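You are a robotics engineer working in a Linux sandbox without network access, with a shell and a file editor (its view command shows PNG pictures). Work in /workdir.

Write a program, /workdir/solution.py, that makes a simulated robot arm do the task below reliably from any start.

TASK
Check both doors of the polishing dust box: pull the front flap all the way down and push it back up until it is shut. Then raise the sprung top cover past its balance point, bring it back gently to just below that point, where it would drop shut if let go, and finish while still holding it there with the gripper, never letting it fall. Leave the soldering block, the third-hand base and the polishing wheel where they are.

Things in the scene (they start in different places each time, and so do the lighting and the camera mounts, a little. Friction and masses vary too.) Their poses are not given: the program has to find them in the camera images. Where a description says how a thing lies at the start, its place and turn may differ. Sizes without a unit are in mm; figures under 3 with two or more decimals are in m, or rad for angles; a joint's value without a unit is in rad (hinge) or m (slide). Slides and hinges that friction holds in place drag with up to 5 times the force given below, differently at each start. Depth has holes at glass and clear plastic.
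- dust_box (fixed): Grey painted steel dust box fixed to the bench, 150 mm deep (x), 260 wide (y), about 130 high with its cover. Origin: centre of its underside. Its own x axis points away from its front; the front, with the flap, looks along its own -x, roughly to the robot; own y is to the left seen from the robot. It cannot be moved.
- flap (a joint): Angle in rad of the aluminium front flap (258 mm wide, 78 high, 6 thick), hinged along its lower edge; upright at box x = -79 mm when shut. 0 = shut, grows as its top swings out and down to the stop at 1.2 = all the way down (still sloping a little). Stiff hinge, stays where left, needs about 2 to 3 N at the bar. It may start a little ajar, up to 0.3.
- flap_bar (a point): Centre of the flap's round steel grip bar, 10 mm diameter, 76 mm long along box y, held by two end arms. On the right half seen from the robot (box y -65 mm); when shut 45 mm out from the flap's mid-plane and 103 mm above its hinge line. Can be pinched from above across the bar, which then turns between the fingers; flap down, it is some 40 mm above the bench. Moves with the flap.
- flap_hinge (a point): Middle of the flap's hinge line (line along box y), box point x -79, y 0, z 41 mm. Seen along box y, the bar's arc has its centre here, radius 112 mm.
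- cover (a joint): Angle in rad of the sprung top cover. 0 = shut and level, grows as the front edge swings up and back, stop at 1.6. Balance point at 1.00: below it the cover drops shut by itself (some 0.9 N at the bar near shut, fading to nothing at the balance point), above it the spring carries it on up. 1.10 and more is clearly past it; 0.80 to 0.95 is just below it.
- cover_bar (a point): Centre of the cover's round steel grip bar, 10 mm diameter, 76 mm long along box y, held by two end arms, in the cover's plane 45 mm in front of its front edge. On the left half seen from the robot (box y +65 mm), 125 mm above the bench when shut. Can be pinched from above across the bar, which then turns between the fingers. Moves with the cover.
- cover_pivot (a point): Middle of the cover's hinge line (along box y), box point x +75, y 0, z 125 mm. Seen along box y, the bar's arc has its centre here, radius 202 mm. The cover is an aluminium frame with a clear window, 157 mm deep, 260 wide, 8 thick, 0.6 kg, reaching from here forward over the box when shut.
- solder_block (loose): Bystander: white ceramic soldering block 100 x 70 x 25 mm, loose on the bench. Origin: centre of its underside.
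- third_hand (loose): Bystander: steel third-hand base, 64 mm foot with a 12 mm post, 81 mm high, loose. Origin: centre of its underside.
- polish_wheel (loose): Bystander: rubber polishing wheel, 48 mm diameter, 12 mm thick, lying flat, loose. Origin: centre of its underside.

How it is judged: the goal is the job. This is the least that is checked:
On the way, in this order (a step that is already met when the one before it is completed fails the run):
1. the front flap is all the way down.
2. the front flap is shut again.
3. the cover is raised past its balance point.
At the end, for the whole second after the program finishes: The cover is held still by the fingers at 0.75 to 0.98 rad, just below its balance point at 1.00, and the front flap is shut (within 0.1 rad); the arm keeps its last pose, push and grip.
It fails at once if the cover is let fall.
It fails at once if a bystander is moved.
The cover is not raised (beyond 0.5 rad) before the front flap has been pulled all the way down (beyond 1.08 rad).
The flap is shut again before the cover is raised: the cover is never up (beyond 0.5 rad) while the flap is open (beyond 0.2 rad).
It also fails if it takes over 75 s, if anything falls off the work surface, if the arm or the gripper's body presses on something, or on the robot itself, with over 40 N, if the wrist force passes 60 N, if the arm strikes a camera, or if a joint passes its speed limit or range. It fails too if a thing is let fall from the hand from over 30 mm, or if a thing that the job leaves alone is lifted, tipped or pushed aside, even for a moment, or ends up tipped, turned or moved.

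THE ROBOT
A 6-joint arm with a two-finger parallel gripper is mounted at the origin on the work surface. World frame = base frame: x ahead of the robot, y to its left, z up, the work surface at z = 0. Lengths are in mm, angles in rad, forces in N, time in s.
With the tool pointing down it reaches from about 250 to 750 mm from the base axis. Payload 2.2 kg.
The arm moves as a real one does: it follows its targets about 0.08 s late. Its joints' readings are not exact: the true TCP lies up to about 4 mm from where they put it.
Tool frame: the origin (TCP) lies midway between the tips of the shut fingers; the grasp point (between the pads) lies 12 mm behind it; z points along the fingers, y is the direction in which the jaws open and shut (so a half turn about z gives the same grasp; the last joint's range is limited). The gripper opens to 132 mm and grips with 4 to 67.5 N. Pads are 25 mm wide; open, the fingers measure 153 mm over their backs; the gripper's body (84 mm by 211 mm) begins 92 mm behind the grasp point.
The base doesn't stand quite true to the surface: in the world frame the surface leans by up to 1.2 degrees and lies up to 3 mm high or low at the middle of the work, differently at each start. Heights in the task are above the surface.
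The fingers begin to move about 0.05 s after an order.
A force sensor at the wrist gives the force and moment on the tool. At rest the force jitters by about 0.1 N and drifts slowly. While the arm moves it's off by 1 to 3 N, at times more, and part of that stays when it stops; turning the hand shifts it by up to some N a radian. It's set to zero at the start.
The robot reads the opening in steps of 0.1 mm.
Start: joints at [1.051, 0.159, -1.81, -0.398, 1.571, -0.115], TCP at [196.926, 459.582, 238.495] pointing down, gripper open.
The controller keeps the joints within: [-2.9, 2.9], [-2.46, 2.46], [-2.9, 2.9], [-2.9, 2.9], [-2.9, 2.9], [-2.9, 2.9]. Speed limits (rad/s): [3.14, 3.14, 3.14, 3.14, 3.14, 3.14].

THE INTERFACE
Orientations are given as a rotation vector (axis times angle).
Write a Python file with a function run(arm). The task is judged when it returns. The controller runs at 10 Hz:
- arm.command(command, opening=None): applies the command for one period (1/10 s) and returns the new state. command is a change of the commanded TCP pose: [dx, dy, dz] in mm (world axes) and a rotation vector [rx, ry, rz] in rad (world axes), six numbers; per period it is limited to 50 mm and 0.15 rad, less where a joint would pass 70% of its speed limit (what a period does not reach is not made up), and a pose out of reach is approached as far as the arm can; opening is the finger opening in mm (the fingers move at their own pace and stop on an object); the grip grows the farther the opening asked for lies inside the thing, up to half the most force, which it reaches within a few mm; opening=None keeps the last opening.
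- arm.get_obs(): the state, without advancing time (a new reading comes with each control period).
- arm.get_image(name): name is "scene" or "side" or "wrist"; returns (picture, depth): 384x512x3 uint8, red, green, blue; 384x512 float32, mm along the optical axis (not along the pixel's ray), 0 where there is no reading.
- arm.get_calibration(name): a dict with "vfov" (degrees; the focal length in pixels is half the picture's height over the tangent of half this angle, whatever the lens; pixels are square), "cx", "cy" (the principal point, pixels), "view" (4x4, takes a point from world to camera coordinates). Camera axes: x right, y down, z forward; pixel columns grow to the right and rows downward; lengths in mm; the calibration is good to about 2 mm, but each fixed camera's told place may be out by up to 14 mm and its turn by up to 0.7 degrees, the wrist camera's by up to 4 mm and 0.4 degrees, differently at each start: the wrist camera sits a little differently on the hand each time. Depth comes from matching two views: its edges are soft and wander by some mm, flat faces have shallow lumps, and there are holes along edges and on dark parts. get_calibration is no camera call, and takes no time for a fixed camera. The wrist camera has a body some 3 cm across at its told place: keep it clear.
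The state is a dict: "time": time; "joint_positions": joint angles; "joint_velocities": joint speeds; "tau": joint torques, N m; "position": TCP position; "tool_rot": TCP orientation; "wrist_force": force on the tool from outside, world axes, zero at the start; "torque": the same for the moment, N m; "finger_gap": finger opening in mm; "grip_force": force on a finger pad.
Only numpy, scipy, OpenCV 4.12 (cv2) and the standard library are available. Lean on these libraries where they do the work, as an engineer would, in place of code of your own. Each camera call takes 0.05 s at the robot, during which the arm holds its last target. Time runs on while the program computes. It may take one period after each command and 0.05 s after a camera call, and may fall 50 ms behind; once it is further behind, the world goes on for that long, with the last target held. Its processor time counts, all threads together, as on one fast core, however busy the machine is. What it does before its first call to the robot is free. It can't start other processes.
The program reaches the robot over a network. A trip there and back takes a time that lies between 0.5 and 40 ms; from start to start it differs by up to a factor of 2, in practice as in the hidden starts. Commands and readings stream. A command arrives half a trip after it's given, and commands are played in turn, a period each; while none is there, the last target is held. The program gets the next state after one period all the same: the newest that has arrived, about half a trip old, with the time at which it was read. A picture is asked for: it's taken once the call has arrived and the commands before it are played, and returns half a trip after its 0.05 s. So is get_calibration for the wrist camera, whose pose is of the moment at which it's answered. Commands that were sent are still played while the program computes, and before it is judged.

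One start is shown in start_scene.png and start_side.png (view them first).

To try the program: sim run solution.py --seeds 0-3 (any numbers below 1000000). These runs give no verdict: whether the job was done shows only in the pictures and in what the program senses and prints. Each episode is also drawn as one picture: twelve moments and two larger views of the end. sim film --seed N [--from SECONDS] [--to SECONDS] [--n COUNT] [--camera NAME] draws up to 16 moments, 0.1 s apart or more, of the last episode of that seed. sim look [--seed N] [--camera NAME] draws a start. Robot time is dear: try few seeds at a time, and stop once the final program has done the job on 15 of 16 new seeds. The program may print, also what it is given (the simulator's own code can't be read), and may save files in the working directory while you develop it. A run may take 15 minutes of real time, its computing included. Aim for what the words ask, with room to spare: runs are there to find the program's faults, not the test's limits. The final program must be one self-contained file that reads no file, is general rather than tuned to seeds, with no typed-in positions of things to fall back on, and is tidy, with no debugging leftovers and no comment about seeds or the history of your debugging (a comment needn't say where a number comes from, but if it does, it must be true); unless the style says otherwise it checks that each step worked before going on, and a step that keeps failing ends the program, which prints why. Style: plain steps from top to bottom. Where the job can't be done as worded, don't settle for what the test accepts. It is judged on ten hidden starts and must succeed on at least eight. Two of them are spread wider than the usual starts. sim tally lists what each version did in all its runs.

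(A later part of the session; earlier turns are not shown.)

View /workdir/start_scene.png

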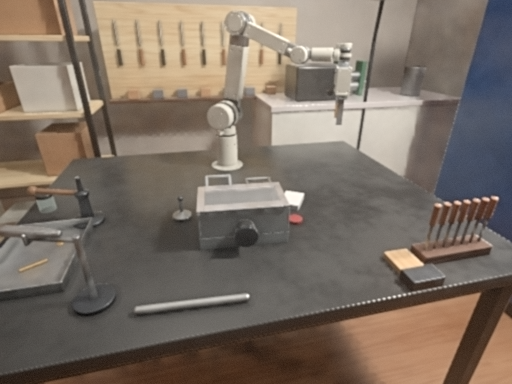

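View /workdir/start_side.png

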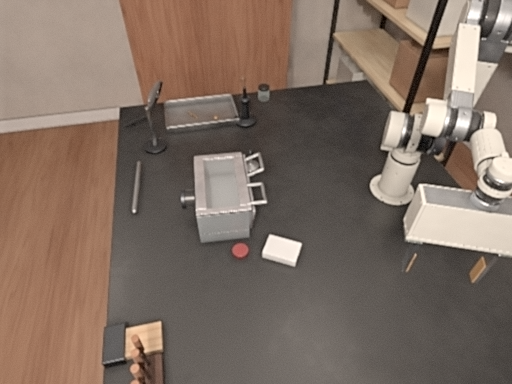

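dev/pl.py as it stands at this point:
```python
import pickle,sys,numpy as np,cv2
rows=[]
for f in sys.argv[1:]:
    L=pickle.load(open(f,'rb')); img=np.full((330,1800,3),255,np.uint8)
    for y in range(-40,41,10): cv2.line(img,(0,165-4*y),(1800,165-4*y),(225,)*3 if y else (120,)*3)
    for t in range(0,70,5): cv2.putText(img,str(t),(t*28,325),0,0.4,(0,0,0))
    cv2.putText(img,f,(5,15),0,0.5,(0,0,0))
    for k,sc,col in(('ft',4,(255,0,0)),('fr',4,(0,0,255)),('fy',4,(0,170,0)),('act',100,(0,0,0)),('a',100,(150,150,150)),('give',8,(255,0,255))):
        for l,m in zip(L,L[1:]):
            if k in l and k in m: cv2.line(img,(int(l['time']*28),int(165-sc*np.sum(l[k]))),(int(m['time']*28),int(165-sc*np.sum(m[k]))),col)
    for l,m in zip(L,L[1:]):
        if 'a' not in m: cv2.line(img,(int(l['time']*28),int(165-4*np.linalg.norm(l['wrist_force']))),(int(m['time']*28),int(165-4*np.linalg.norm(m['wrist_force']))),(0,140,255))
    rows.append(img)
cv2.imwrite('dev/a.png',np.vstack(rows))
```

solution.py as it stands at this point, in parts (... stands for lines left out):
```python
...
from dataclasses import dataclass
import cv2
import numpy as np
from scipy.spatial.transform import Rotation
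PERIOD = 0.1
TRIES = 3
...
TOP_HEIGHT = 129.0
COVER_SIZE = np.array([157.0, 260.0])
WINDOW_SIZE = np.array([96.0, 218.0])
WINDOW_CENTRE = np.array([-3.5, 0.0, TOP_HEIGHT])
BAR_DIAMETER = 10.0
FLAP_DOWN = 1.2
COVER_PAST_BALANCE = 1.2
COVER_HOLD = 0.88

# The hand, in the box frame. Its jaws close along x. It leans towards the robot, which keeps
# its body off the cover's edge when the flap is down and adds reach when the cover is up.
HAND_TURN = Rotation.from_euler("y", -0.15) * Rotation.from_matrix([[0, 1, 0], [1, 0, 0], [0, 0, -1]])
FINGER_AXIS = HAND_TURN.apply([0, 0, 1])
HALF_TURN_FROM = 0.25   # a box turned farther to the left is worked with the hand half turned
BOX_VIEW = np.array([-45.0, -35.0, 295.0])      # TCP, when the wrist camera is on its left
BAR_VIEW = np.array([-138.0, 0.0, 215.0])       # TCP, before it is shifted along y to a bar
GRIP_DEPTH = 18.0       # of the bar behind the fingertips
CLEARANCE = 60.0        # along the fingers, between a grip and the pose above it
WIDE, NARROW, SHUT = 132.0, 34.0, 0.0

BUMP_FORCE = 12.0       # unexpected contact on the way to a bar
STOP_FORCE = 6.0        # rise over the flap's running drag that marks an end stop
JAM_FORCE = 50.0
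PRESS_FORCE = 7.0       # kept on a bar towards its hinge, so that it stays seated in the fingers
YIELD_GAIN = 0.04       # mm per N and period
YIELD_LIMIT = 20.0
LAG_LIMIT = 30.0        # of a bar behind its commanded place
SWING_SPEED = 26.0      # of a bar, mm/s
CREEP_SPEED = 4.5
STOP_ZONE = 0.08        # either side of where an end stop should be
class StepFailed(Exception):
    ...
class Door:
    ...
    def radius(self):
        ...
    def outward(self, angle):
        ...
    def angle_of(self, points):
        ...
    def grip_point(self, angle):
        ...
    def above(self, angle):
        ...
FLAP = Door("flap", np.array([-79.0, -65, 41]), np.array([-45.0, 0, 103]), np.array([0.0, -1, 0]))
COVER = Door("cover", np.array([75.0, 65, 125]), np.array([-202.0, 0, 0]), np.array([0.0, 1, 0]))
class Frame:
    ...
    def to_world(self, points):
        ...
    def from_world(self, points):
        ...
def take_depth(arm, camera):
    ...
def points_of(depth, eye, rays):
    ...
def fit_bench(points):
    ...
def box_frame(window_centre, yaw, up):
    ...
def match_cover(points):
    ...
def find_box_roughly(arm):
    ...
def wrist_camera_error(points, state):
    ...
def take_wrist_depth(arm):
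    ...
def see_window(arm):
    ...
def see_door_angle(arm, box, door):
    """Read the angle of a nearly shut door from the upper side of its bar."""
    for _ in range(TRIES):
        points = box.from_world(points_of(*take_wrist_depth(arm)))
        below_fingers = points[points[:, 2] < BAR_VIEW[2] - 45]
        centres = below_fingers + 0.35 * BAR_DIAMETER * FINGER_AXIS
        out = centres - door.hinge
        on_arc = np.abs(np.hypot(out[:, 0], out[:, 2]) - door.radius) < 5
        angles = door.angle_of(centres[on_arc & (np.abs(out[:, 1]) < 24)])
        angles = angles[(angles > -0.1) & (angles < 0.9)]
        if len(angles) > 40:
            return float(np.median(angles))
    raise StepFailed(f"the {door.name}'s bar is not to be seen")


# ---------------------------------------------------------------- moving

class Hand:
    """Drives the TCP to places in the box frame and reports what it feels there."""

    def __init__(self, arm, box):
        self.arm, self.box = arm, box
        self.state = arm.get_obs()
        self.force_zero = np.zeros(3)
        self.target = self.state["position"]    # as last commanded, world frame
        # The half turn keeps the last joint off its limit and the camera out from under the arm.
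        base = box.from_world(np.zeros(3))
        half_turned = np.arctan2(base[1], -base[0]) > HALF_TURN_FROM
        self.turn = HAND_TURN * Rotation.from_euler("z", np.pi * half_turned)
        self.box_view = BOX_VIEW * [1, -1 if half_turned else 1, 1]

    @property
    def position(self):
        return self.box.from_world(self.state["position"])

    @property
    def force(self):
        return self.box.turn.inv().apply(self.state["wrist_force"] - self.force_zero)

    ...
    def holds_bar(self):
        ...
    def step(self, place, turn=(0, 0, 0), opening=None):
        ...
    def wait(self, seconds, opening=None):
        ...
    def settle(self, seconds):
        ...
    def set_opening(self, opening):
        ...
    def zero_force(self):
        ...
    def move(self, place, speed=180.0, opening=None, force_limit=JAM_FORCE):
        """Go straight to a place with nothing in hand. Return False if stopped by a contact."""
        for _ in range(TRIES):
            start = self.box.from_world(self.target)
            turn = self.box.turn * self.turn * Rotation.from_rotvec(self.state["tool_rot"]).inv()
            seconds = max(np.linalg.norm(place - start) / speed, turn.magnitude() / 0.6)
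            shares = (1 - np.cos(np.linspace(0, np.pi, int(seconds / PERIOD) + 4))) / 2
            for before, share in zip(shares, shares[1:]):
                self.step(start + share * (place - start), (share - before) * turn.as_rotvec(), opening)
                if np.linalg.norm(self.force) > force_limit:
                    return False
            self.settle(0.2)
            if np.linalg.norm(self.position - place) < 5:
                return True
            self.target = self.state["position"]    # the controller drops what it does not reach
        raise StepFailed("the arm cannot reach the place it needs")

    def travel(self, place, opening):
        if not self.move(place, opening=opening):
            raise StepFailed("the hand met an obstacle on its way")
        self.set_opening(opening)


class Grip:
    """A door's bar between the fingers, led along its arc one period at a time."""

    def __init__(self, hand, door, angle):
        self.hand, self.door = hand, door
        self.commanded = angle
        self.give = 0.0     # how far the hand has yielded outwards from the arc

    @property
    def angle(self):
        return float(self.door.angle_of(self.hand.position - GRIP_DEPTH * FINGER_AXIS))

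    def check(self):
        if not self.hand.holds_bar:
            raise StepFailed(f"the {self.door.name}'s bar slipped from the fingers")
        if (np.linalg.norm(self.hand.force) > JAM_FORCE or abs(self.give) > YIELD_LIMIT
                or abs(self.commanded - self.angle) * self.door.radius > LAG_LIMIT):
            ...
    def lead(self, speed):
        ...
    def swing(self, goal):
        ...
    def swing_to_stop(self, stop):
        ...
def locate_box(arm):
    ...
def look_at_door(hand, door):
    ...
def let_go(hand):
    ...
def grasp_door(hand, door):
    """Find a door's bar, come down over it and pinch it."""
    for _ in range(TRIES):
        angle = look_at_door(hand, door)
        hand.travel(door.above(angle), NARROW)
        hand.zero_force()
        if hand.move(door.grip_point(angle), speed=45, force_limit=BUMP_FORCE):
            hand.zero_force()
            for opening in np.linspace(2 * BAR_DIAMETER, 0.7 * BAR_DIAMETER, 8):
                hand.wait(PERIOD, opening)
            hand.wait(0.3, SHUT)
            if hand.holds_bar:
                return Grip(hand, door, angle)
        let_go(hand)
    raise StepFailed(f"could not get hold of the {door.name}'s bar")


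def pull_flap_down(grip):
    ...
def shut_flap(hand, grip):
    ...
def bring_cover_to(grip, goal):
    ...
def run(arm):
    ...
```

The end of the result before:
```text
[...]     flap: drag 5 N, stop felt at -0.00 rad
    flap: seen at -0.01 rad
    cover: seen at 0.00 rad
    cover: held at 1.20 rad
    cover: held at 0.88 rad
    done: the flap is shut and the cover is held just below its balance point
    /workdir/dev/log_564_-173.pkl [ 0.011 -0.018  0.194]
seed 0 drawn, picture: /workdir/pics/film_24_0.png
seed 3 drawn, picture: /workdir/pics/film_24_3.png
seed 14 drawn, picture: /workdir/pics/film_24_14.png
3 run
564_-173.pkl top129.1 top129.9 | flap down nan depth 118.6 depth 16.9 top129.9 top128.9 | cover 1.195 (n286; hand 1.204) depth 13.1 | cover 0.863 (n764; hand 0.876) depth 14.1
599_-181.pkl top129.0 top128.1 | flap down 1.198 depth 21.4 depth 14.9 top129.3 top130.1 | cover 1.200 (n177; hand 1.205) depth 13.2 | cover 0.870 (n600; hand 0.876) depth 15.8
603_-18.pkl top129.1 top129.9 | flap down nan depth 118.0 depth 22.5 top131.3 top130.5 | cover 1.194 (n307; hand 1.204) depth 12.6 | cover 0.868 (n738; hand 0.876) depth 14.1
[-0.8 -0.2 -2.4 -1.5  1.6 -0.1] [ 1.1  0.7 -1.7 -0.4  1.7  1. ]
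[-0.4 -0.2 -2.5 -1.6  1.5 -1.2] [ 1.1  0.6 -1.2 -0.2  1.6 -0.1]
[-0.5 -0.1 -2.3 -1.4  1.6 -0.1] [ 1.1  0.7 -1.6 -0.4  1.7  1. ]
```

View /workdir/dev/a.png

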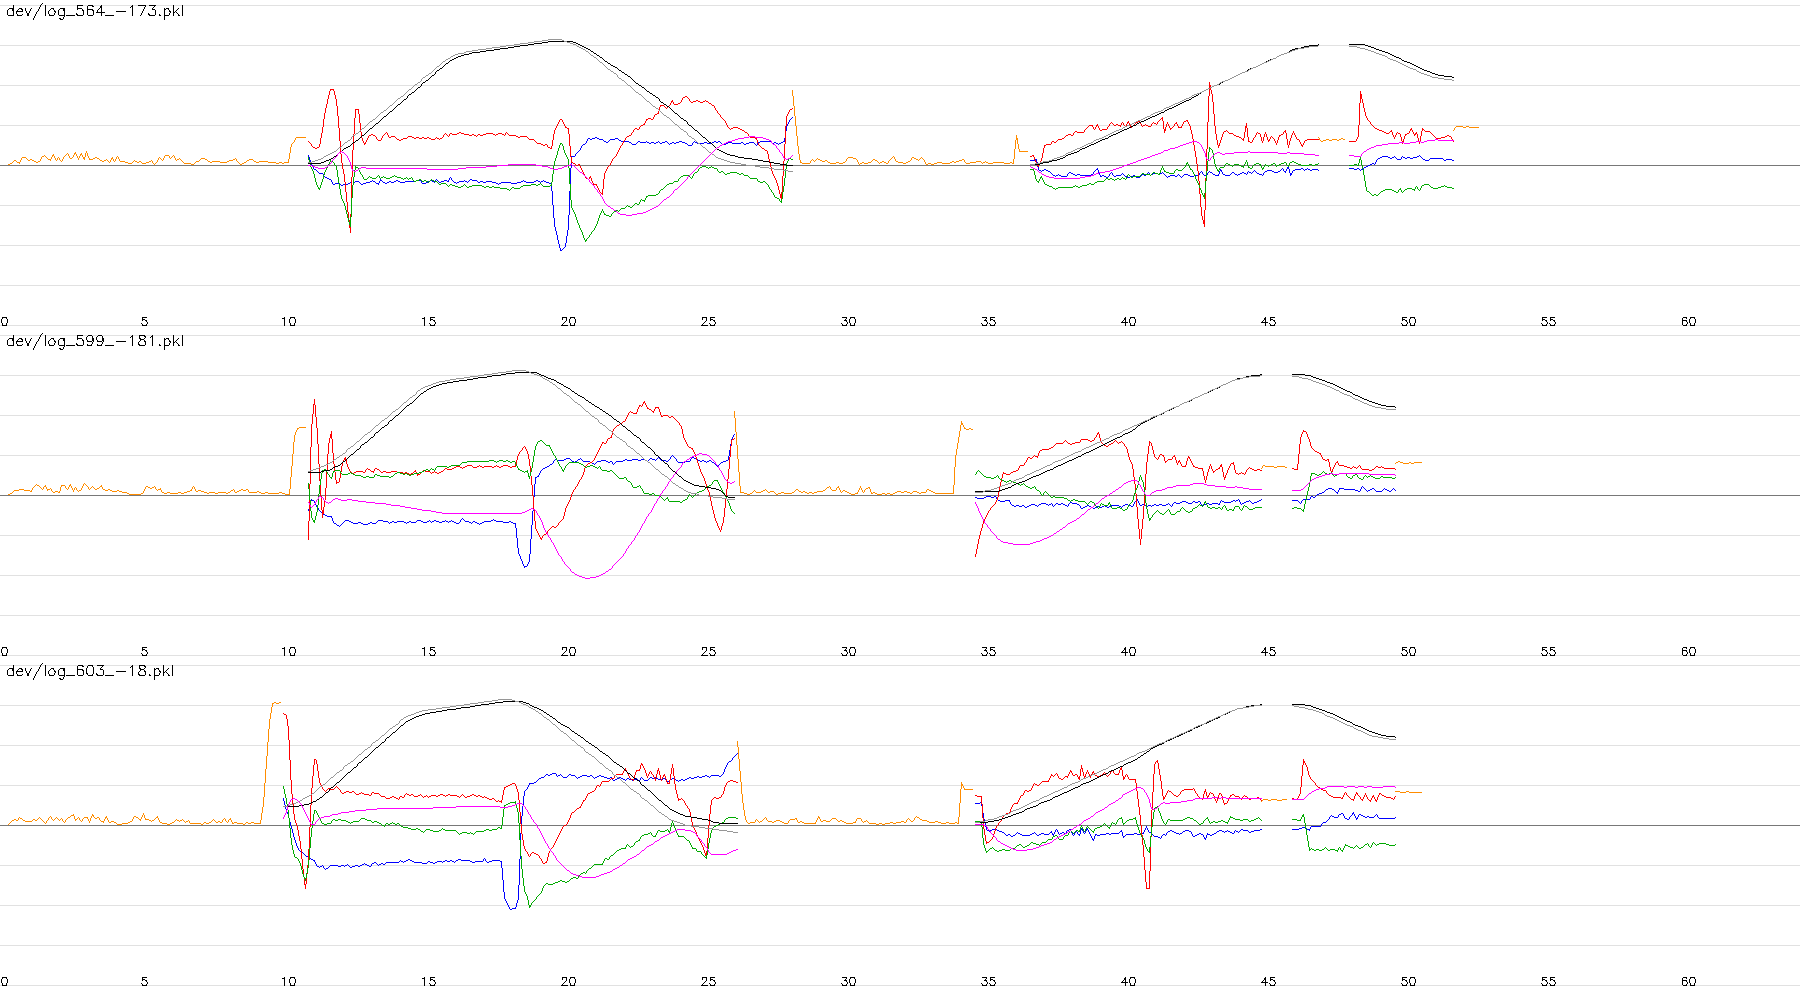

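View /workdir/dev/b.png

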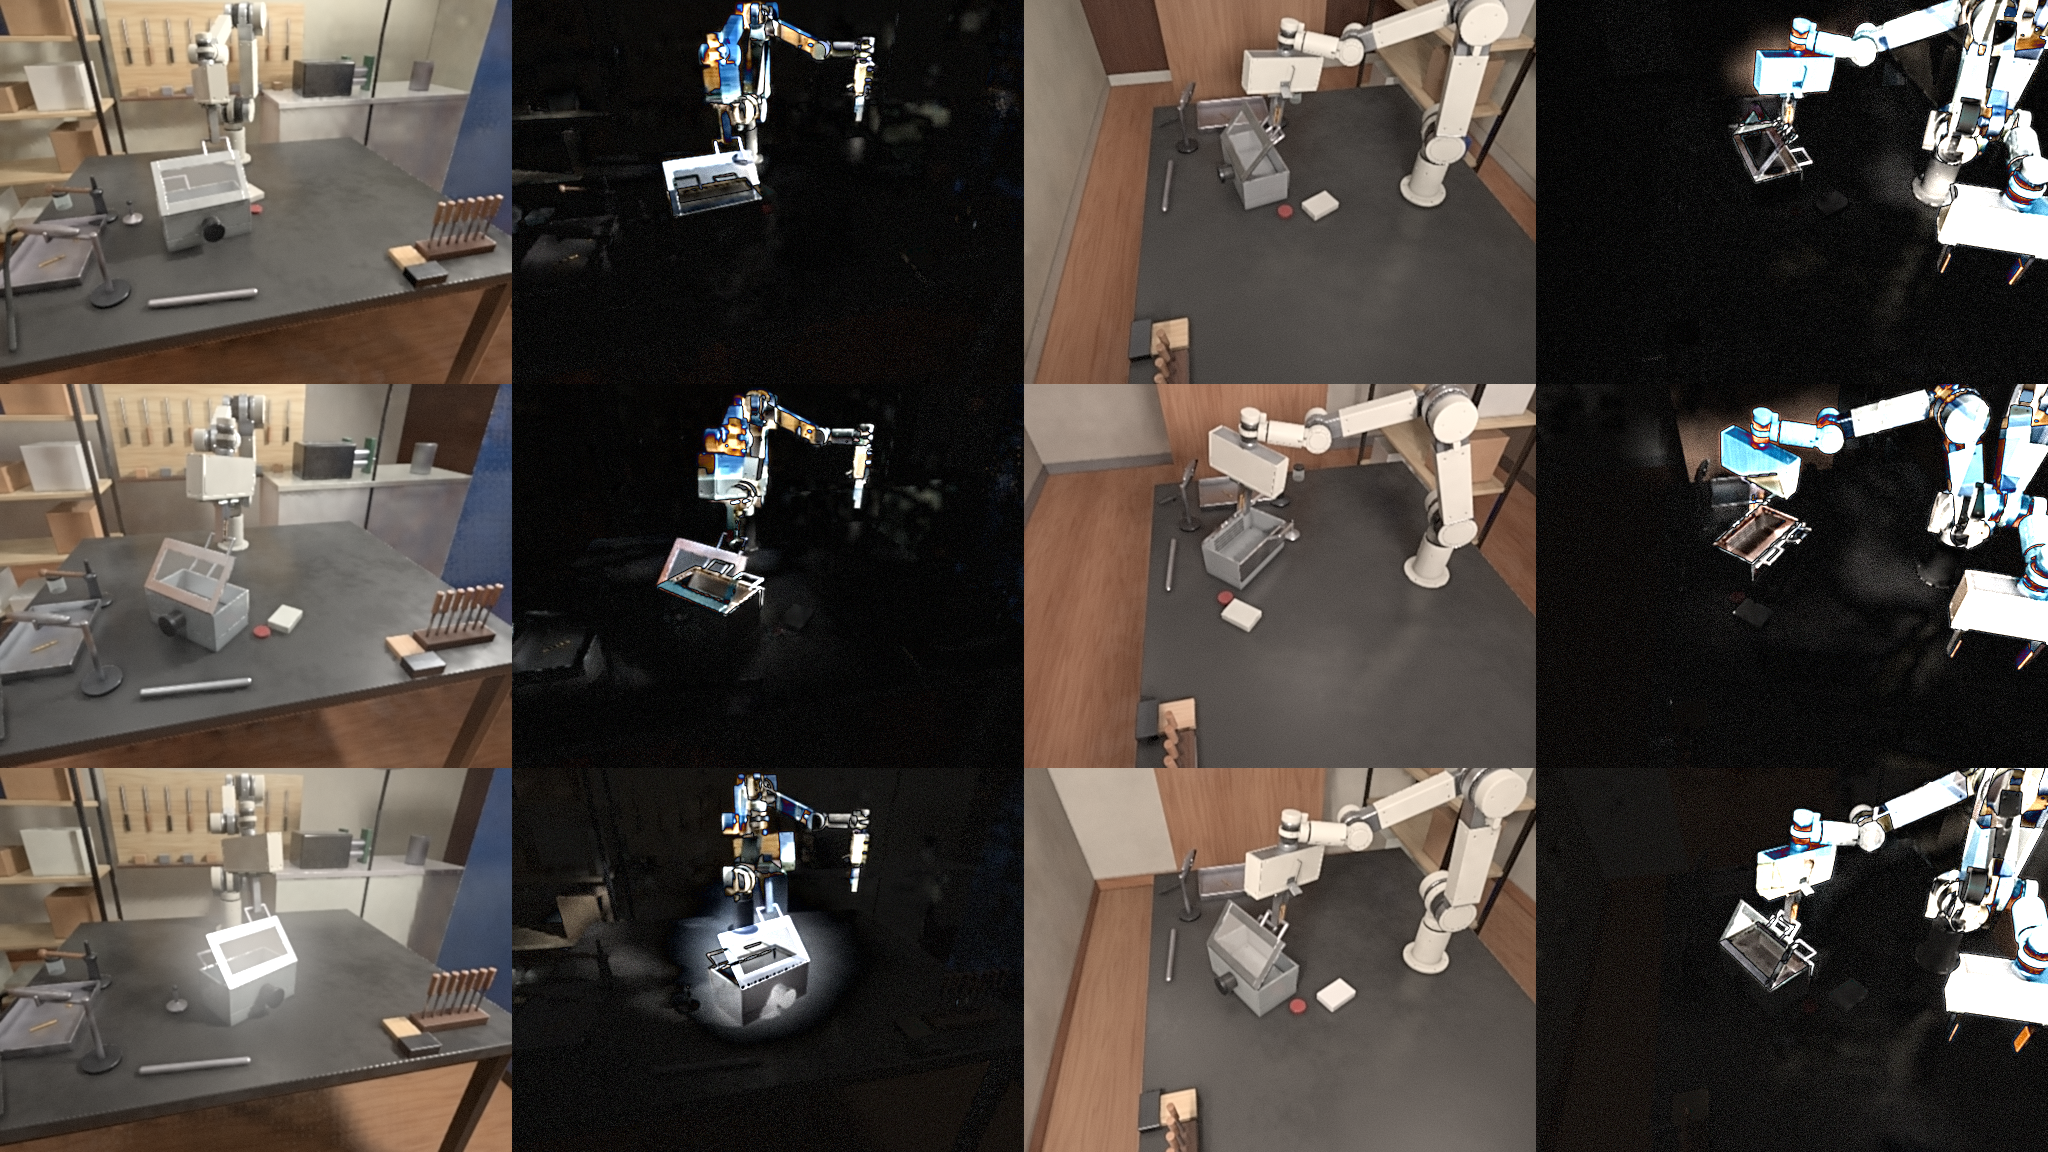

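```bash
cd /workdir; python - <<'E'
import pickle,glob,numpy as np
from scipy.spatial.transform import Rotation as Rot
np.set_printoptions(precision=1,suppress=True,linewidth=170)
for f in sorted(glob.glob('dev/log_*')):
    L=pickle.load(open(f,'rb')); IM,o,rv=pickle.load(open(f.replace('log_','im_'),'rb')); B=Rot.from_rotvec(rv).inv()
    p=IM[0][3]['position'].copy(); print(f)
    for l in L:
        p=p+l['cmd'][:3]
        if l['op'] is not None and l['op']<15: print('  %.1f op %.1f gap %.1f grip %.0f'%(l['time'],l['op'],l['finger_gap'],l['grip_force']),'err',B.apply(l['position']-p),'F',B.apply(l['wrist_force']))
E
```

```text
dev/log_564_-173.pkl
  10.2 op 14.4 gap 15.7 grip 0 err [0.3 0.4 0.8] F [-0.4 -0.4 -0.2]
  10.3 op 12.6 gap 13.8 grip 0 err [0.3 0.4 0.8] F [-0.3 -0.4 -0.2]
  10.4 op 10.7 gap 11.9 grip 2 err [0.1 0.3 0.7] F [-4.4  1.9  1.8]
  10.5 op 8.9 gap 10.2 grip 2 err [-0.   0.1  0.8] F [-4.8  1.1  3. ]
  10.6 op 7.0 gap 9.5 grip 34 err [-0.   0.1  0.8] F [-5.3  1.9  4. ]
  10.7 op 0.0 gap 9.5 grip 34 err [-0.   0.1  0.8] F [-5.3  1.7  4. ]
  10.8 op 0.0 gap 9.5 grip 34 err [-0.   0.1  0.8] F [-5.4  1.9  4. ]
  10.9 op 0.0 gap 9.5 grip 34 err [-0.   0.1  0.8] F [-5.4  1.7  3.7]
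  36.0 op 14.4 gap 15.7 grip 0 err [0.3 0.4 0.8] F [-0.3 -0.2  0. ]
  36.1 op 12.6 gap 13.8 grip 0 err [0.3 0.4 0.8] F [-0.4 -0.4 -0.2]
  36.2 op 10.7 gap 11.9 grip 0 err [0.3 0.4 0.8] F [-0.3 -0.2 -0.2]
  36.3 op 8.9 gap 10.1 grip 3 err [-0.1  0.4  0.5] F [-6.8  2.4  1.1]
  36.4 op 7.0 gap 9.5 grip 34 err [-0.3  0.4  0.4] F [-2.9 -1.5  1. ]
  36.5 op 0.0 gap 9.5 grip 34 err [-0.3  0.4  0.4] F [-2.8 -1.3  1.2]
  36.6 op 0.0 gap 9.5 grip 34 err [-0.3  0.4  0.4] F [-2.8 -1.4  1. ]
  36.7 op 0.0 gap 9.5 grip 34 err [-0.3  0.4  0.4] F [-2.9 -1.3  1. ]
dev/log_599_-181.pkl
  10.2 op 14.4 gap 15.7 grip 0 err [-0.1  0.4  0.8] F [ 0.1 -0.1 -0.1]
  10.3 op 12.6 gap 13.8 grip 0 err [-0.1  0.4  0.8] F [ 0.1 -0.1 -0. ]
  10.4 op 10.7 gap 11.9 grip 2 err [0.  0.4 0.8] F [ 5.2  1.1 -2.5]
  10.5 op 8.9 gap 10.2 grip 5 err [0.5 0.4 1.2] F [12.   2.5 -8. ]
  10.6 op 7.0 gap 9.5 grip 34 err [0.6 0.3 1.2] F [12.9  4.  -9.8]
  10.7 op 0.0 gap 9.5 grip 34 err [0.6 0.3 1.2] F [ 13.    3.8 -10. ]
  10.8 op 0.0 gap 9.5 grip 34 err [0.6 0.3 1.2] F [13.   4.  -9.9]
  10.9 op 0.0 gap 9.5 grip 34 err [0.6 0.3 1.2] F [ 12.9   4.  -10. ]
  34.0 op 14.4 gap 15.7 grip 0 err [-0.1  0.5  0.8] F [0.2 0.4 0. ]
  34.1 op 12.6 gap 13.9 grip 4 err [0.7 0.5 1.3] F [ 8.9  1.9 -0.4]
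  34.2 op 10.7 gap 12.1 grip 6 err [1.6 0.4 1.9] F [13.1  3.3 -1. ]
  34.3 op 8.9 gap 10.3 grip 8 err [2.5 0.4 2.5] F [17.6  5.5 -1.3]
  34.4 op 7.0 gap 9.5 grip 34 err [2.8 0.5 2.8] F [15.7  5.6 -1.4]
  34.5 op 0.0 gap 9.5 grip 34 err [2.7 0.5 2.8] F [15.3  5.7 -1. ]
  34.6 op 0.0 gap 9.5 grip 34 err [2.7 0.5 2.7] F [15.6  5.5 -1.2]
  34.7 op 0.0 gap 9.5 grip 34 err [2.7 0.5 2.8] F [15.4  5.6 -1. ]
dev/log_603_-18.pkl
  9.3 op 14.4 gap 15.7 grip 0 err [0.5 0.3 0.8] F [-0.   0.3  0. ]
  9.4 op 12.6 gap 13.8 grip 2 err [0.2 0.2 0.7] F [-4.5  2.8  1.4]
  9.5 op 10.7 gap 12.1 grip 5 err [-0.6  0.1  0.4] F [-12.    6.2   8.1]
  9.6 op 8.9 gap 10.3 grip 9 err [-1.4 -0.   0.1] F [-19.9   9.4  13.3]
  9.7 op 7.0 gap 9.5 grip 34 err [-1.7 -0.  -0.1] F [-21.4   9.9  19.3]
  9.8 op 0.0 gap 9.5 grip 34 err [-1.7 -0.1 -0. ] F [-21.4   9.8  19.5]
  9.9 op 0.0 gap 9.5 grip 34 err [-1.7 -0.  -0. ] F [-21.4   9.8  19.4]
  10.0 op 0.0 gap 9.5 grip 34 err [-1.7 -0.1 -0. ] F [-21.4   9.8  19.5]
  34.0 op 14.4 gap 15.7 grip 0 err [0.4 0.3 0.8] F [-0.   0.1 -0.4]
  34.1 op 12.6 gap 13.8 grip 0 err [0.5 0.3 0.8] F [-0.   0.1 -0.5]
  34.2 op 10.7 gap 11.9 grip 0 err [0.4 0.3 0.8] F [-0.1  0.1 -0.5]
  34.3 op 8.9 gap 10.2 grip 4 err [-0.3  0.2  0.4] F [-9.5  3.1  3.5]
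  34.4 op 7.0 gap 9.5 grip 34 err [-0.5  0.2  0.3] F [-7.1  1.   5.2]
  34.5 op 0.0 gap 9.5 grip 34 err [-0.5  0.2  0.3] F [-7.2  1.   5. ]
  34.6 op 0.0 gap 9.5 grip 34 err [-0.5  0.2  0.3] F [-7.   1.1  5.1]
  34.7 op 0.0 gap 9.5 grip 34 err [-0.5  0.2  0.3] F [-7.1  0.9  5.1]
```

```bash
cd /workdir; python - <<'E'
s=open('solution.py').read()
def rep(a,b):
    global s
    assert s.count(a)==1,a
    s=s.replace(a,b)
rep('''FINGER_AXIS = HAND_TURN.apply([0, 0, 1])
''','''FINGER_AXIS = HAND_TURN.apply([0, 0, 1])
JAW_AXIS = HAND_TURN.apply([0, 1, 0])
''')
rep('''STOP_FORCE = 6.0 ''','''CENTRING_FORCE = 10.0   # on one pad, above which a pinch waits for the hand to shift
STOP_FORCE = 6.0 ''')
rep('''    @property
    def force(self):''','''    @property
    def commanded_position(self):
        return self.box.from_world(self.target)

    @property
    def force(self):''')
rep("start = self.box.from_world(self.target)","start = self.commanded_position")
rep('''        self.set_opening(opening)


class Grip''','''        self.set_opening(opening)

    def pinch(self):
        """Close on a bar, shifting sideways if one pad meets it first. Return whether it is held."""
        self.zero_force()
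        place, opening = self.commanded_position, 2 * BAR_DIAMETER
        for _ in range(40):
            push = self.force @ JAW_AXIS
            if abs(push) > CENTRING_FORCE:
                place = place + YIELD_GAIN * push * JAW_AXIS
            elif opening > 0.75 * BAR_DIAMETER:
                opening -= 1.3
            else:
                break
            self.step(place, opening=opening)
        self.wait(0.3, SHUT)
        return self.holds_bar


class Grip''')
rep('''    def __init__(self, hand, door, angle):
        self.hand, self.door = hand, door
        self.commanded = angle
        self.give = 0.0     # how far the hand has yielded outwards from the arc
''','''    def __init__(self, hand, door):
        self.hand, self.door = hand, door
        bar = hand.commanded_position - GRIP_DEPTH * FINGER_AXIS
        self.commanded = float(door.angle_of(bar))
        # How far the hand has yielded outwards from the arc.
        self.give = (bar - door.hinge) @ door.outward(self.commanded) - door.radius
''')
rep('''        if hand.move(door.grip_point(angle), speed=45, force_limit=BUMP_FORCE):
            hand.zero_force()
            for opening in np.linspace(2 * BAR_DIAMETER, 0.7 * BAR_DIAMETER, 8):
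                hand.wait(PERIOD, opening)
            hand.wait(0.3, SHUT)
            if hand.holds_bar:
                return Grip(hand, door, angle)
''','''        if hand.move(door.grip_point(angle), speed=45, force_limit=BUMP_FORCE) and hand.pinch():
            return Grip(hand, door)
''')
open('solution.py','w').write(s)
E
rm dev/log_* dev/im_*;  cat solution.py dev/tail.py > dev/t.py; sim run dev/t.py --seeds 14,0 | grep -v drawn;  python dev/chk.py dev/im_* 2>/dev/null; python dev/pl.py dev/log_*; cat solution.py
```

View /workdir/dev/a.png

```text
seed 14: ran (53.52 s, 0.07 s of it while the program computed)
  peaks (forces smoothed over 0.04 s; joint_speed as a share of its limit): {'wrist_N': 23.55, 'joint_speed': 0.18}
  printed:
    flap: seen at 0.18 rad
    flap: drag 9 N, stop felt at 1.23 rad
    flap: drag 11 N, stop felt at 0.01 rad
    flap: seen at -0.01 rad
    cover: seen at 0.02 rad
    cover: held at 1.20 rad
    cover: held at 0.88 rad
    done: the flap is shut and the cover is held just below its balance point
    /workdir/dev/log_603_-18.pkl [-0.005 -0.004  0.508]
seed 0: ran (53.82 s, 0.07 s of it while the program computed)
  peaks (forces smoothed over 0.04 s; joint_speed as a share of its limit): {'wrist_N': 26.46, 'joint_speed': 0.24}
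  printed:
    flap: seen at 0.23 rad
    flap: drag 7 N, stop felt at 1.23 rad
    flap: drag 9 N, stop felt at -0.03 rad
    flap: seen at -0.01 rad
    cover: seen at 0.02 rad
    cover: held at 1.20 rad
    cover: held at 0.88 rad
    done: the flap is shut and the cover is held just below its balance point
    /workdir/dev/log_599_-181.pkl [ 0.01   0.019 -0.772]
2 run
599_-181.pkl top129.0 top128.1 | flap down 1.198 depth 21.4 depth 14.9 top129.3 top130.2 | cover 1.196 (n177; hand 1.205) depth 10.8 | cover 0.864 (n605; hand 0.876) depth 13.3
603_-18.pkl top129.1 top129.9 | flap down nan depth 118.2 depth 22.5 top131.3 top130.5 | cover 1.199 (n325; hand 1.205) depth 12.6 | cover 0.868 (n723; hand 0.876) depth 14.0
"""Check both doors of the polishing dust box.

The fixed cameras find the box roughly and the wrist camera finds it exactly. Each door is
pinched by its bar and led along its arc, while the hand yields to forces across the arc.
Lengths are in mm, angles in rad, forces in N.
"""
from dataclasses import dataclass

import cv2
import numpy as np
from scipy.spatial.transform import Rotation

PERIOD = 0.1
TRIES = 3

# The box, in its own frame.
TOP_HEIGHT = 129.0
COVER_SIZE = np.array([157.0, 260.0])
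WINDOW_SIZE = np.array([96.0, 218.0])
WINDOW_CENTRE = np.array([-3.5, 0.0, TOP_HEIGHT])
BAR_DIAMETER = 10.0
FLAP_DOWN = 1.2
COVER_PAST_BALANCE = 1.2
COVER_HOLD = 0.88

# The hand, in the box frame. Its jaws close along x. It leans towards the robot, which keeps
# its body off the cover's edge when the flap is down and adds reach when the cover is up.
HAND_TURN = Rotation.from_euler("y", -0.15) * Rotation.from_matrix([[0, 1, 0], [1, 0, 0], [0, 0, -1]])
FINGER_AXIS = HAND_TURN.apply([0, 0, 1])
JAW_AXIS = HAND_TURN.apply([0, 1, 0])
HALF_TURN_FROM = 0.25   # a box turned farther to the left is worked with the hand half turned
BOX_VIEW = np.array([-45.0, -35.0, 295.0])      # TCP, when the wrist camera is on its left
BAR_VIEW = np.array([-138.0, 0.0, 215.0])       # TCP, before it is shifted along y to a bar
GRIP_DEPTH = 18.0       # of the bar behind the fingertips
CLEARANCE = 60.0        # along the fingers, between a grip and the pose above it
WIDE, NARROW, SHUT = 132.0, 34.0, 0.0

BUMP_FORCE = 12.0       # unexpected contact on the way to a bar
CENTRING_FORCE = 10.0   # on one pad, above which a pinch waits for the hand to shift
STOP_FORCE = 6.0        # rise over the flap's running drag that marks an end stop
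JAM_FORCE = 50.0
PRESS_FORCE = 7.0       # kept on a bar towards its hinge, so that it stays seated in the fingers
YIELD_GAIN = 0.04       # mm per N and period
YIELD_LIMIT = 20.0
LAG_LIMIT = 30.0        # of a bar behind its commanded place
SWING_SPEED = 26.0      # of a bar, mm/s
CREEP_SPEED = 4.5
STOP_ZONE = 0.08        # either side of where an end stop should be


class StepFailed(Exception):
    """A step did not work; the message says why."""


@dataclass
class Door:
    """A door's bar on its arc, in the box frame."""
    name: str
    hinge: np.ndarray       # point of the hinge line abreast of the bar's centre
    lever: np.ndarray       # from there to the bar's centre when shut
    axis: np.ndarray        # the door opens about this

    @property
    def radius(self):
        return np.linalg.norm(self.lever)

    def outward(self, angle):
        return Rotation.from_rotvec(self.axis * angle).apply(self.lever) / self.radius

    def angle_of(self, points):
        out = points - self.hinge
        return np.arctan2(out @ np.cross(self.axis, self.lever), out @ self.lever)

    def grip_point(self, angle):
        return self.hinge + self.radius * self.outward(angle) + GRIP_DEPTH * FINGER_AXIS

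    def above(self, angle):
        return self.grip_point(angle) - CLEARANCE * FINGER_AXIS


FLAP = Door("flap", np.array([-79.0, -65, 41]), np.array([-45.0, 0, 103]), np.array([0.0, -1, 0]))
COVER = Door("cover", np.array([75.0, 65, 125]), np.array([-202.0, 0, 0]), np.array([0.0, 1, 0]))


@dataclass
class Frame:
    origin: np.ndarray
    turn: Rotation

    def to_world(self, points):
        return self.origin + self.turn.apply(points)

    def from_world(self, points):
        return self.turn.inv().apply(points - self.origin)


# ---------------------------------------------------------------- seeing

def take_depth(arm, camera):
    """Return the depth picture, the camera's place and each pixel's ray (of unit depth)."""
    _, depth = arm.get_image(camera)
    calibration = arm.get_calibration(camera)
    focal = depth.shape[0] / 2 / np.tan(np.radians(calibration["vfov"]) / 2)
    row, col = np.indices(depth.shape)
    rays = np.dstack([(col - calibration["cx"]) / focal, (row - calibration["cy"]) / focal,
                      np.ones(depth.shape)])
    pose = np.linalg.inv(calibration["view"])
    return depth, pose[:3, 3], rays @ pose[:3, :3].T


def points_of(depth, eye, rays):
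    return eye + rays[depth > 0] * depth[depth > 0, None]


def fit_bench(points):
    """Return the bench's plane as (normal, offset): height = point @ normal - offset."""
    near = (np.abs(points[:, 2]) < 45) & (points[:, 0] > 150) & (np.hypot(*points[:, :2].T) < 850)
    points = points[near][::7]
    if len(points) < 500:
        raise StepFailed("the bench is not in view")
    design = np.c_[points[:, :2], np.ones(len(points))]
    keep = np.ones(len(points), bool)
    for tolerance in (15, 8, 5, 4, 4):
        plane = np.linalg.lstsq(design[keep], points[keep, 2], rcond=None)[0]
        keep = np.abs(design @ plane - points[:, 2]) < tolerance
    normal = np.r_[-plane[:2], 1]
    return normal / np.linalg.norm(normal), plane[2] / np.linalg.norm(normal)


def box_frame(window_centre, yaw, up):
    """The box's frame from its window; of the two ways round, the front looks to the robot."""
    ahead = np.array([np.cos(yaw), np.sin(yaw), 0])
    ahead *= np.sign(ahead @ window_centre)
    left = np.cross(up, ahead)
    left /= np.linalg.norm(left)
    turn = Rotation.from_matrix(np.column_stack([np.cross(left, up), left, up]))
    return Frame(window_centre - turn.apply(WINDOW_CENTRE), turn)


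def match_cover(points):
    """Match the cover's frame to a top view of the points at its height: (score, box frame)."""
    cell, reach, half = 7.0, 1000.0, 26
    up, offset = fit_bench(points)
    level = points[np.abs(points @ up - offset - TOP_HEIGHT) < 12]
    edges = np.arange(-reach, reach, cell)
    seen = (np.histogram2d(level[:, 0], level[:, 1], [edges, edges])[0] > 0).astype(np.float32)
    grid = np.moveaxis(np.mgrid[-half:half + 1, -half:half + 1], 0, -1) * cell
    best = (-np.inf, None, None)
    for yaw in np.radians(np.arange(0, 180, 4)):
        local = np.abs(grid @ [[np.cos(yaw), -np.sin(yaw)], [np.sin(yaw), np.cos(yaw)]])
        ring = (local <= COVER_SIZE / 2).all(-1) & (local > WINDOW_SIZE / 2).any(-1)
        rest = (local <= COVER_SIZE / 2 + 20).all(-1) & ~ring
        template = (ring / ring.sum() - rest / rest.sum()).astype(np.float32)
        _, score, _, (col, row) = cv2.minMaxLoc(cv2.matchTemplate(seen, template, cv2.TM_CCORR))
        if score > best[0]:
            best = (score, edges[[row + half, col + half]] + cell / 2, yaw)
    score, centre, yaw = best
    return score, box_frame(np.r_[centre, TOP_HEIGHT], yaw, np.array([0.0, 0, 1]))


def find_box_roughly(arm):
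    for camera in ("side", "scene") * TRIES:
        score, box = match_cover(points_of(*take_depth(arm, camera)))
        if score > 0.4:
            return box
    raise StepFailed("neither fixed camera shows the dust box")


def wrist_camera_error(points, state):
    """How far the wrist camera misplaces things along the jaws, judged by the two open pads."""
    tool = Frame(state["position"], Rotation.from_rotvec(state["tool_rot"]))
    x, y, z = tool.from_world(points).T
    on_pads = (np.abs(x) < 7) & (z > -35) & (z < -8)
    errors = [y[on_pads] - side * state["finger_gap"] / 2 for side in (-1, 1)]
    errors = [error[np.abs(error) < 8] for error in errors]
    if min(map(len, errors)) < 20:
        return np.zeros(3)
    return tool.turn.apply([0, np.mean([np.median(error) for error in errors]), 0])


def take_wrist_depth(arm):
    depth, eye, rays = take_depth(arm, "wrist")
    return depth, eye - wrist_camera_error(points_of(depth, eye, rays), arm.get_obs()), rays


def see_window(arm):
    """Find the window as a hole in the wrist depth: (error of its size, box frame)."""
    depth, eye, rays = take_wrist_depth(arm)
    points = points_of(depth, eye, rays)
    up, offset = fit_bench(points)
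    level = points @ up
    level = level[np.abs(level - offset - TOP_HEIGHT) < 6]
    holes = cv2.morphologyEx((depth == 0).astype(np.uint8), cv2.MORPH_OPEN, np.ones((7, 7), np.uint8))
    outlines = cv2.findContours(holes, cv2.RETR_EXTERNAL, cv2.CHAIN_APPROX_NONE)[0]
    if len(level) < 500 or not outlines:
        raise StepFailed("the wrist camera does not show the cover and its window")
    top = np.median(level)
    candidates = []
    for outline in outlines:
        rim = rays[outline[:, 0, 1], outline[:, 0, 0]]
        rim = eye + rim * ((top - eye @ up) / (rim @ up))[:, None]
        centre, size, degrees = cv2.minAreaRect(rim[:, :2].astype(np.float32))
        yaw = np.radians(degrees + 90 * (size[0] > size[1]))
        centre = np.r_[centre, (top - up[:2] @ centre) / up[2]]
        candidates.append((np.abs(np.sort(size) - WINDOW_SIZE).max(), box_frame(centre, yaw, up)))
    return min(candidates, key=lambda candidate: candidate[0])


def see_door_angle(arm, box, door):
    """Read the angle of a nearly shut door from the upper side of its bar."""
    for _ in range(TRIES):
        points = box.from_world(points_of(*take_wrist_depth(arm)))
        below_fingers = points[points[:, 2] < BAR_VIEW[2] - 45]
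        centres = below_fingers + 0.35 * BAR_DIAMETER * FINGER_AXIS
        out = centres - door.hinge
        on_arc = np.abs(np.hypot(out[:, 0], out[:, 2]) - door.radius) < 5
        angles = door.angle_of(centres[on_arc & (np.abs(out[:, 1]) < 24)])
        angles = angles[(angles > -0.1) & (angles < 0.9)]
        if len(angles) > 40:
            return float(np.median(angles))
    raise StepFailed(f"the {door.name}'s bar is not to be seen")


# ---------------------------------------------------------------- moving

class Hand:
    """Drives the TCP to places in the box frame and reports what it feels there."""

    def __init__(self, arm, box):
        self.arm, self.box = arm, box
        self.state = arm.get_obs()
        self.force_zero = np.zeros(3)
        self.target = self.state["position"]    # as last commanded, world frame
        # The half turn keeps the last joint off its limit and the camera out from under the arm.
        base = box.from_world(np.zeros(3))
        half_turned = np.arctan2(base[1], -base[0]) > HALF_TURN_FROM
        self.turn = HAND_TURN * Rotation.from_euler("z", np.pi * half_turned)
        self.box_view = BOX_VIEW * [1, -1 if half_turned else 1, 1]

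    @property
    def position(self):
        return self.box.from_world(self.state["position"])

    @property
    def commanded_position(self):
        return self.box.from_world(self.target)

    @property
    def force(self):
        return self.box.turn.inv().apply(self.state["wrist_force"] - self.force_zero)

    @property
    def holds_bar(self):
        return abs(self.state["finger_gap"] - BAR_DIAMETER) < 3 and self.state["grip_force"] > 10

    def step(self, place, turn=(0, 0, 0), opening=None):
        target = self.box.to_world(place)
        self.state = self.arm.command(np.r_[target - self.target, turn], opening)
        self.target = target

    def wait(self, seconds, opening=None):
        for _ in range(round(seconds / PERIOD)):
            self.state = self.arm.command(np.zeros(6), opening)

    def settle(self, seconds):
        """Wait until the hand has stood still for so long, but no more than 3 s."""
        count, trail = round(seconds / PERIOD), [self.position]
        for _ in range(30):
            self.wait(PERIOD)
            trail.append(self.position)
            if len(trail) > count and np.linalg.norm(trail[-1] - trail[-1 - count]) < 0.3:
                return

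    def set_opening(self, opening):
        for _ in range(30):
            if abs(self.state["finger_gap"] - opening) < 1.5:
                return
            self.wait(PERIOD, opening)
        raise StepFailed(f"the fingers do not reach an opening of {opening:.0f} mm")

    def zero_force(self):
        self.force_zero = self.state["wrist_force"].copy()

    def move(self, place, speed=180.0, opening=None, force_limit=JAM_FORCE):
        """Go straight to a place with nothing in hand. Return False if stopped by a contact."""
        for _ in range(TRIES):
            start = self.commanded_position
            turn = self.box.turn * self.turn * Rotation.from_rotvec(self.state["tool_rot"]).inv()
            seconds = max(np.linalg.norm(place - start) / speed, turn.magnitude() / 0.6)
            shares = (1 - np.cos(np.linspace(0, np.pi, int(seconds / PERIOD) + 4))) / 2
            for before, share in zip(shares, shares[1:]):
                self.step(start + share * (place - start), (share - before) * turn.as_rotvec(), opening)
                if np.linalg.norm(self.force) > force_limit:
                    return False
            self.settle(0.2)
            if np.linalg.norm(self.position - place) < 5:
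                return True
            self.target = self.state["position"]    # the controller drops what it does not reach
        raise StepFailed("the arm cannot reach the place it needs")

    def travel(self, place, opening):
        if not self.move(place, opening=opening):
            raise StepFailed("the hand met an obstacle on its way")
        self.set_opening(opening)

    def pinch(self):
        """Close on a bar, shifting sideways if one pad meets it first. Return whether it is held."""
        self.zero_force()
        place, opening = self.commanded_position, 2 * BAR_DIAMETER
        for _ in range(40):
            push = self.force @ JAW_AXIS
            if abs(push) > CENTRING_FORCE:
                place = place + YIELD_GAIN * push * JAW_AXIS
            elif opening > 0.75 * BAR_DIAMETER:
                opening -= 1.3
            else:
                break
            self.step(place, opening=opening)
        self.wait(0.3, SHUT)
        return self.holds_bar


class Grip:
    """A door's bar between the fingers, led along its arc one period at a time."""

    def __init__(self, hand, door):
        self.hand, self.door = hand, door
        bar = hand.commanded_position - GRIP_DEPTH * FINGER_AXIS
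        self.commanded = float(door.angle_of(bar))
        # How far the hand has yielded outwards from the arc.
        self.give = (bar - door.hinge) @ door.outward(self.commanded) - door.radius

    @property
    def angle(self):
        return float(self.door.angle_of(self.hand.position - GRIP_DEPTH * FINGER_AXIS))

    def check(self):
        if not self.hand.holds_bar:
            raise StepFailed(f"the {self.door.name}'s bar slipped from the fingers")
        if (np.linalg.norm(self.hand.force) > JAM_FORCE or abs(self.give) > YIELD_LIMIT
                or abs(self.commanded - self.angle) * self.door.radius > LAG_LIMIT):
            raise StepFailed(f"the {self.door.name} is jammed at {self.angle:.2f} rad")

    def lead(self, speed):
        """Go on for one period at a signed speed in mm/s. Return the drag against the motion."""
        hand, door = self.hand, self.door
        self.commanded += speed * PERIOD / door.radius
        self.give += YIELD_GAIN * (hand.force @ door.outward(self.angle) - PRESS_FORCE)
        hand.step(door.grip_point(self.commanded) + self.give * door.outward(self.commanded))
        self.check()
        return -np.sign(speed) * hand.force @ np.cross(door.axis, door.outward(self.angle))

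    def swing(self, goal):
        """Swing to an angle, starting and ending at a creep. Return the drag in each period."""
        way, speed, drags = np.sign(goal - self.angle), CREEP_SPEED, []
        while (left := way * (goal - self.angle) * self.door.radius) > 0:
            speed = min(speed + 1.5, SWING_SPEED, CREEP_SPEED + 1.2 * left)
            drags.append(self.lead(way * speed))
        return drags

    def swing_to_stop(self, stop):
        """Swing near to an end stop and creep on. Return whether it was felt where it should be."""
        way = np.sign(stop - self.angle)
        drag = np.median(self.swing(stop - way * STOP_ZONE)[-15:] or [0.0])
        while way * (self.angle - stop) < STOP_ZONE + 0.03:
            if self.lead(way * CREEP_SPEED) > drag + STOP_FORCE:
                print(f"{self.door.name}: drag {drag:.0f} N, stop felt at {self.angle:.2f} rad")
                return True
        return False


# ---------------------------------------------------------------- the steps

def locate_box(arm):
    """Bring the hand over the box and return it, working in the box's measured frame."""
    hand = Hand(arm, find_box_roughly(arm))
    for _ in range(TRIES + 1):
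        hand.travel(hand.box_view, WIDE)
        size_error, hand.box = see_window(arm)
        if size_error < 4:
            return hand
        if size_error > 80:
            break
    raise StepFailed("the wrist camera does not show the cover's whole window")


def look_at_door(hand, door):
    hand.travel(BAR_VIEW + [0, door.hinge[1], 0], WIDE)
    angle = see_door_angle(hand.arm, hand.box, door)
    print(f"{door.name}: seen at {angle:.2f} rad")
    return angle


def let_go(hand):
    hand.set_opening(NARROW)
    if not hand.move(hand.position - CLEARANCE * FINGER_AXIS, speed=70):
        raise StepFailed("the fingers are caught on a handle")


def grasp_door(hand, door):
    """Find a door's bar, come down over it and pinch it."""
    for _ in range(TRIES):
        angle = look_at_door(hand, door)
        hand.travel(door.above(angle), NARROW)
        hand.zero_force()
        if hand.move(door.grip_point(angle), speed=45, force_limit=BUMP_FORCE) and hand.pinch():
            return Grip(hand, door)
        let_go(hand)
    raise StepFailed(f"could not get hold of the {door.name}'s bar")


def pull_flap_down(grip):
    for _ in range(TRIES):
        if grip.swing_to_stop(FLAP_DOWN):
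            return
        grip.swing(FLAP_DOWN - 0.3)
    raise StepFailed("the flap's lower stop is not to be felt")


def shut_flap(hand, grip):
    for attempt in range(TRIES):
        if attempt:
            grip = grasp_door(hand, FLAP)
        grip.swing_to_stop(0.0)
        let_go(hand)
        if look_at_door(hand, FLAP) < 0.06:
            return
    raise StepFailed("the flap does not shut")


def bring_cover_to(grip, goal):
    for _ in range(TRIES):
        grip.swing(goal)
        grip.hand.settle(0.8)
        grip.check()
        print(f"cover: held at {grip.angle:.2f} rad")
        if abs(grip.angle - goal) < 0.05:
            return
    raise StepFailed(f"the cover does not come to rest at {goal:.2f} rad")


def run(arm):
    try:
        hand = locate_box(arm)

        grip = grasp_door(hand, FLAP)
        pull_flap_down(grip)
        shut_flap(hand, grip)

        grip = grasp_door(hand, COVER)
        bring_cover_to(grip, COVER_PAST_BALANCE)
        bring_cover_to(grip, COVER_HOLD)
        print("done: the flap is shut and the cover is held just below its balance point")
    except StepFailed as reason:
        print(f"stopped: {reason}")
```

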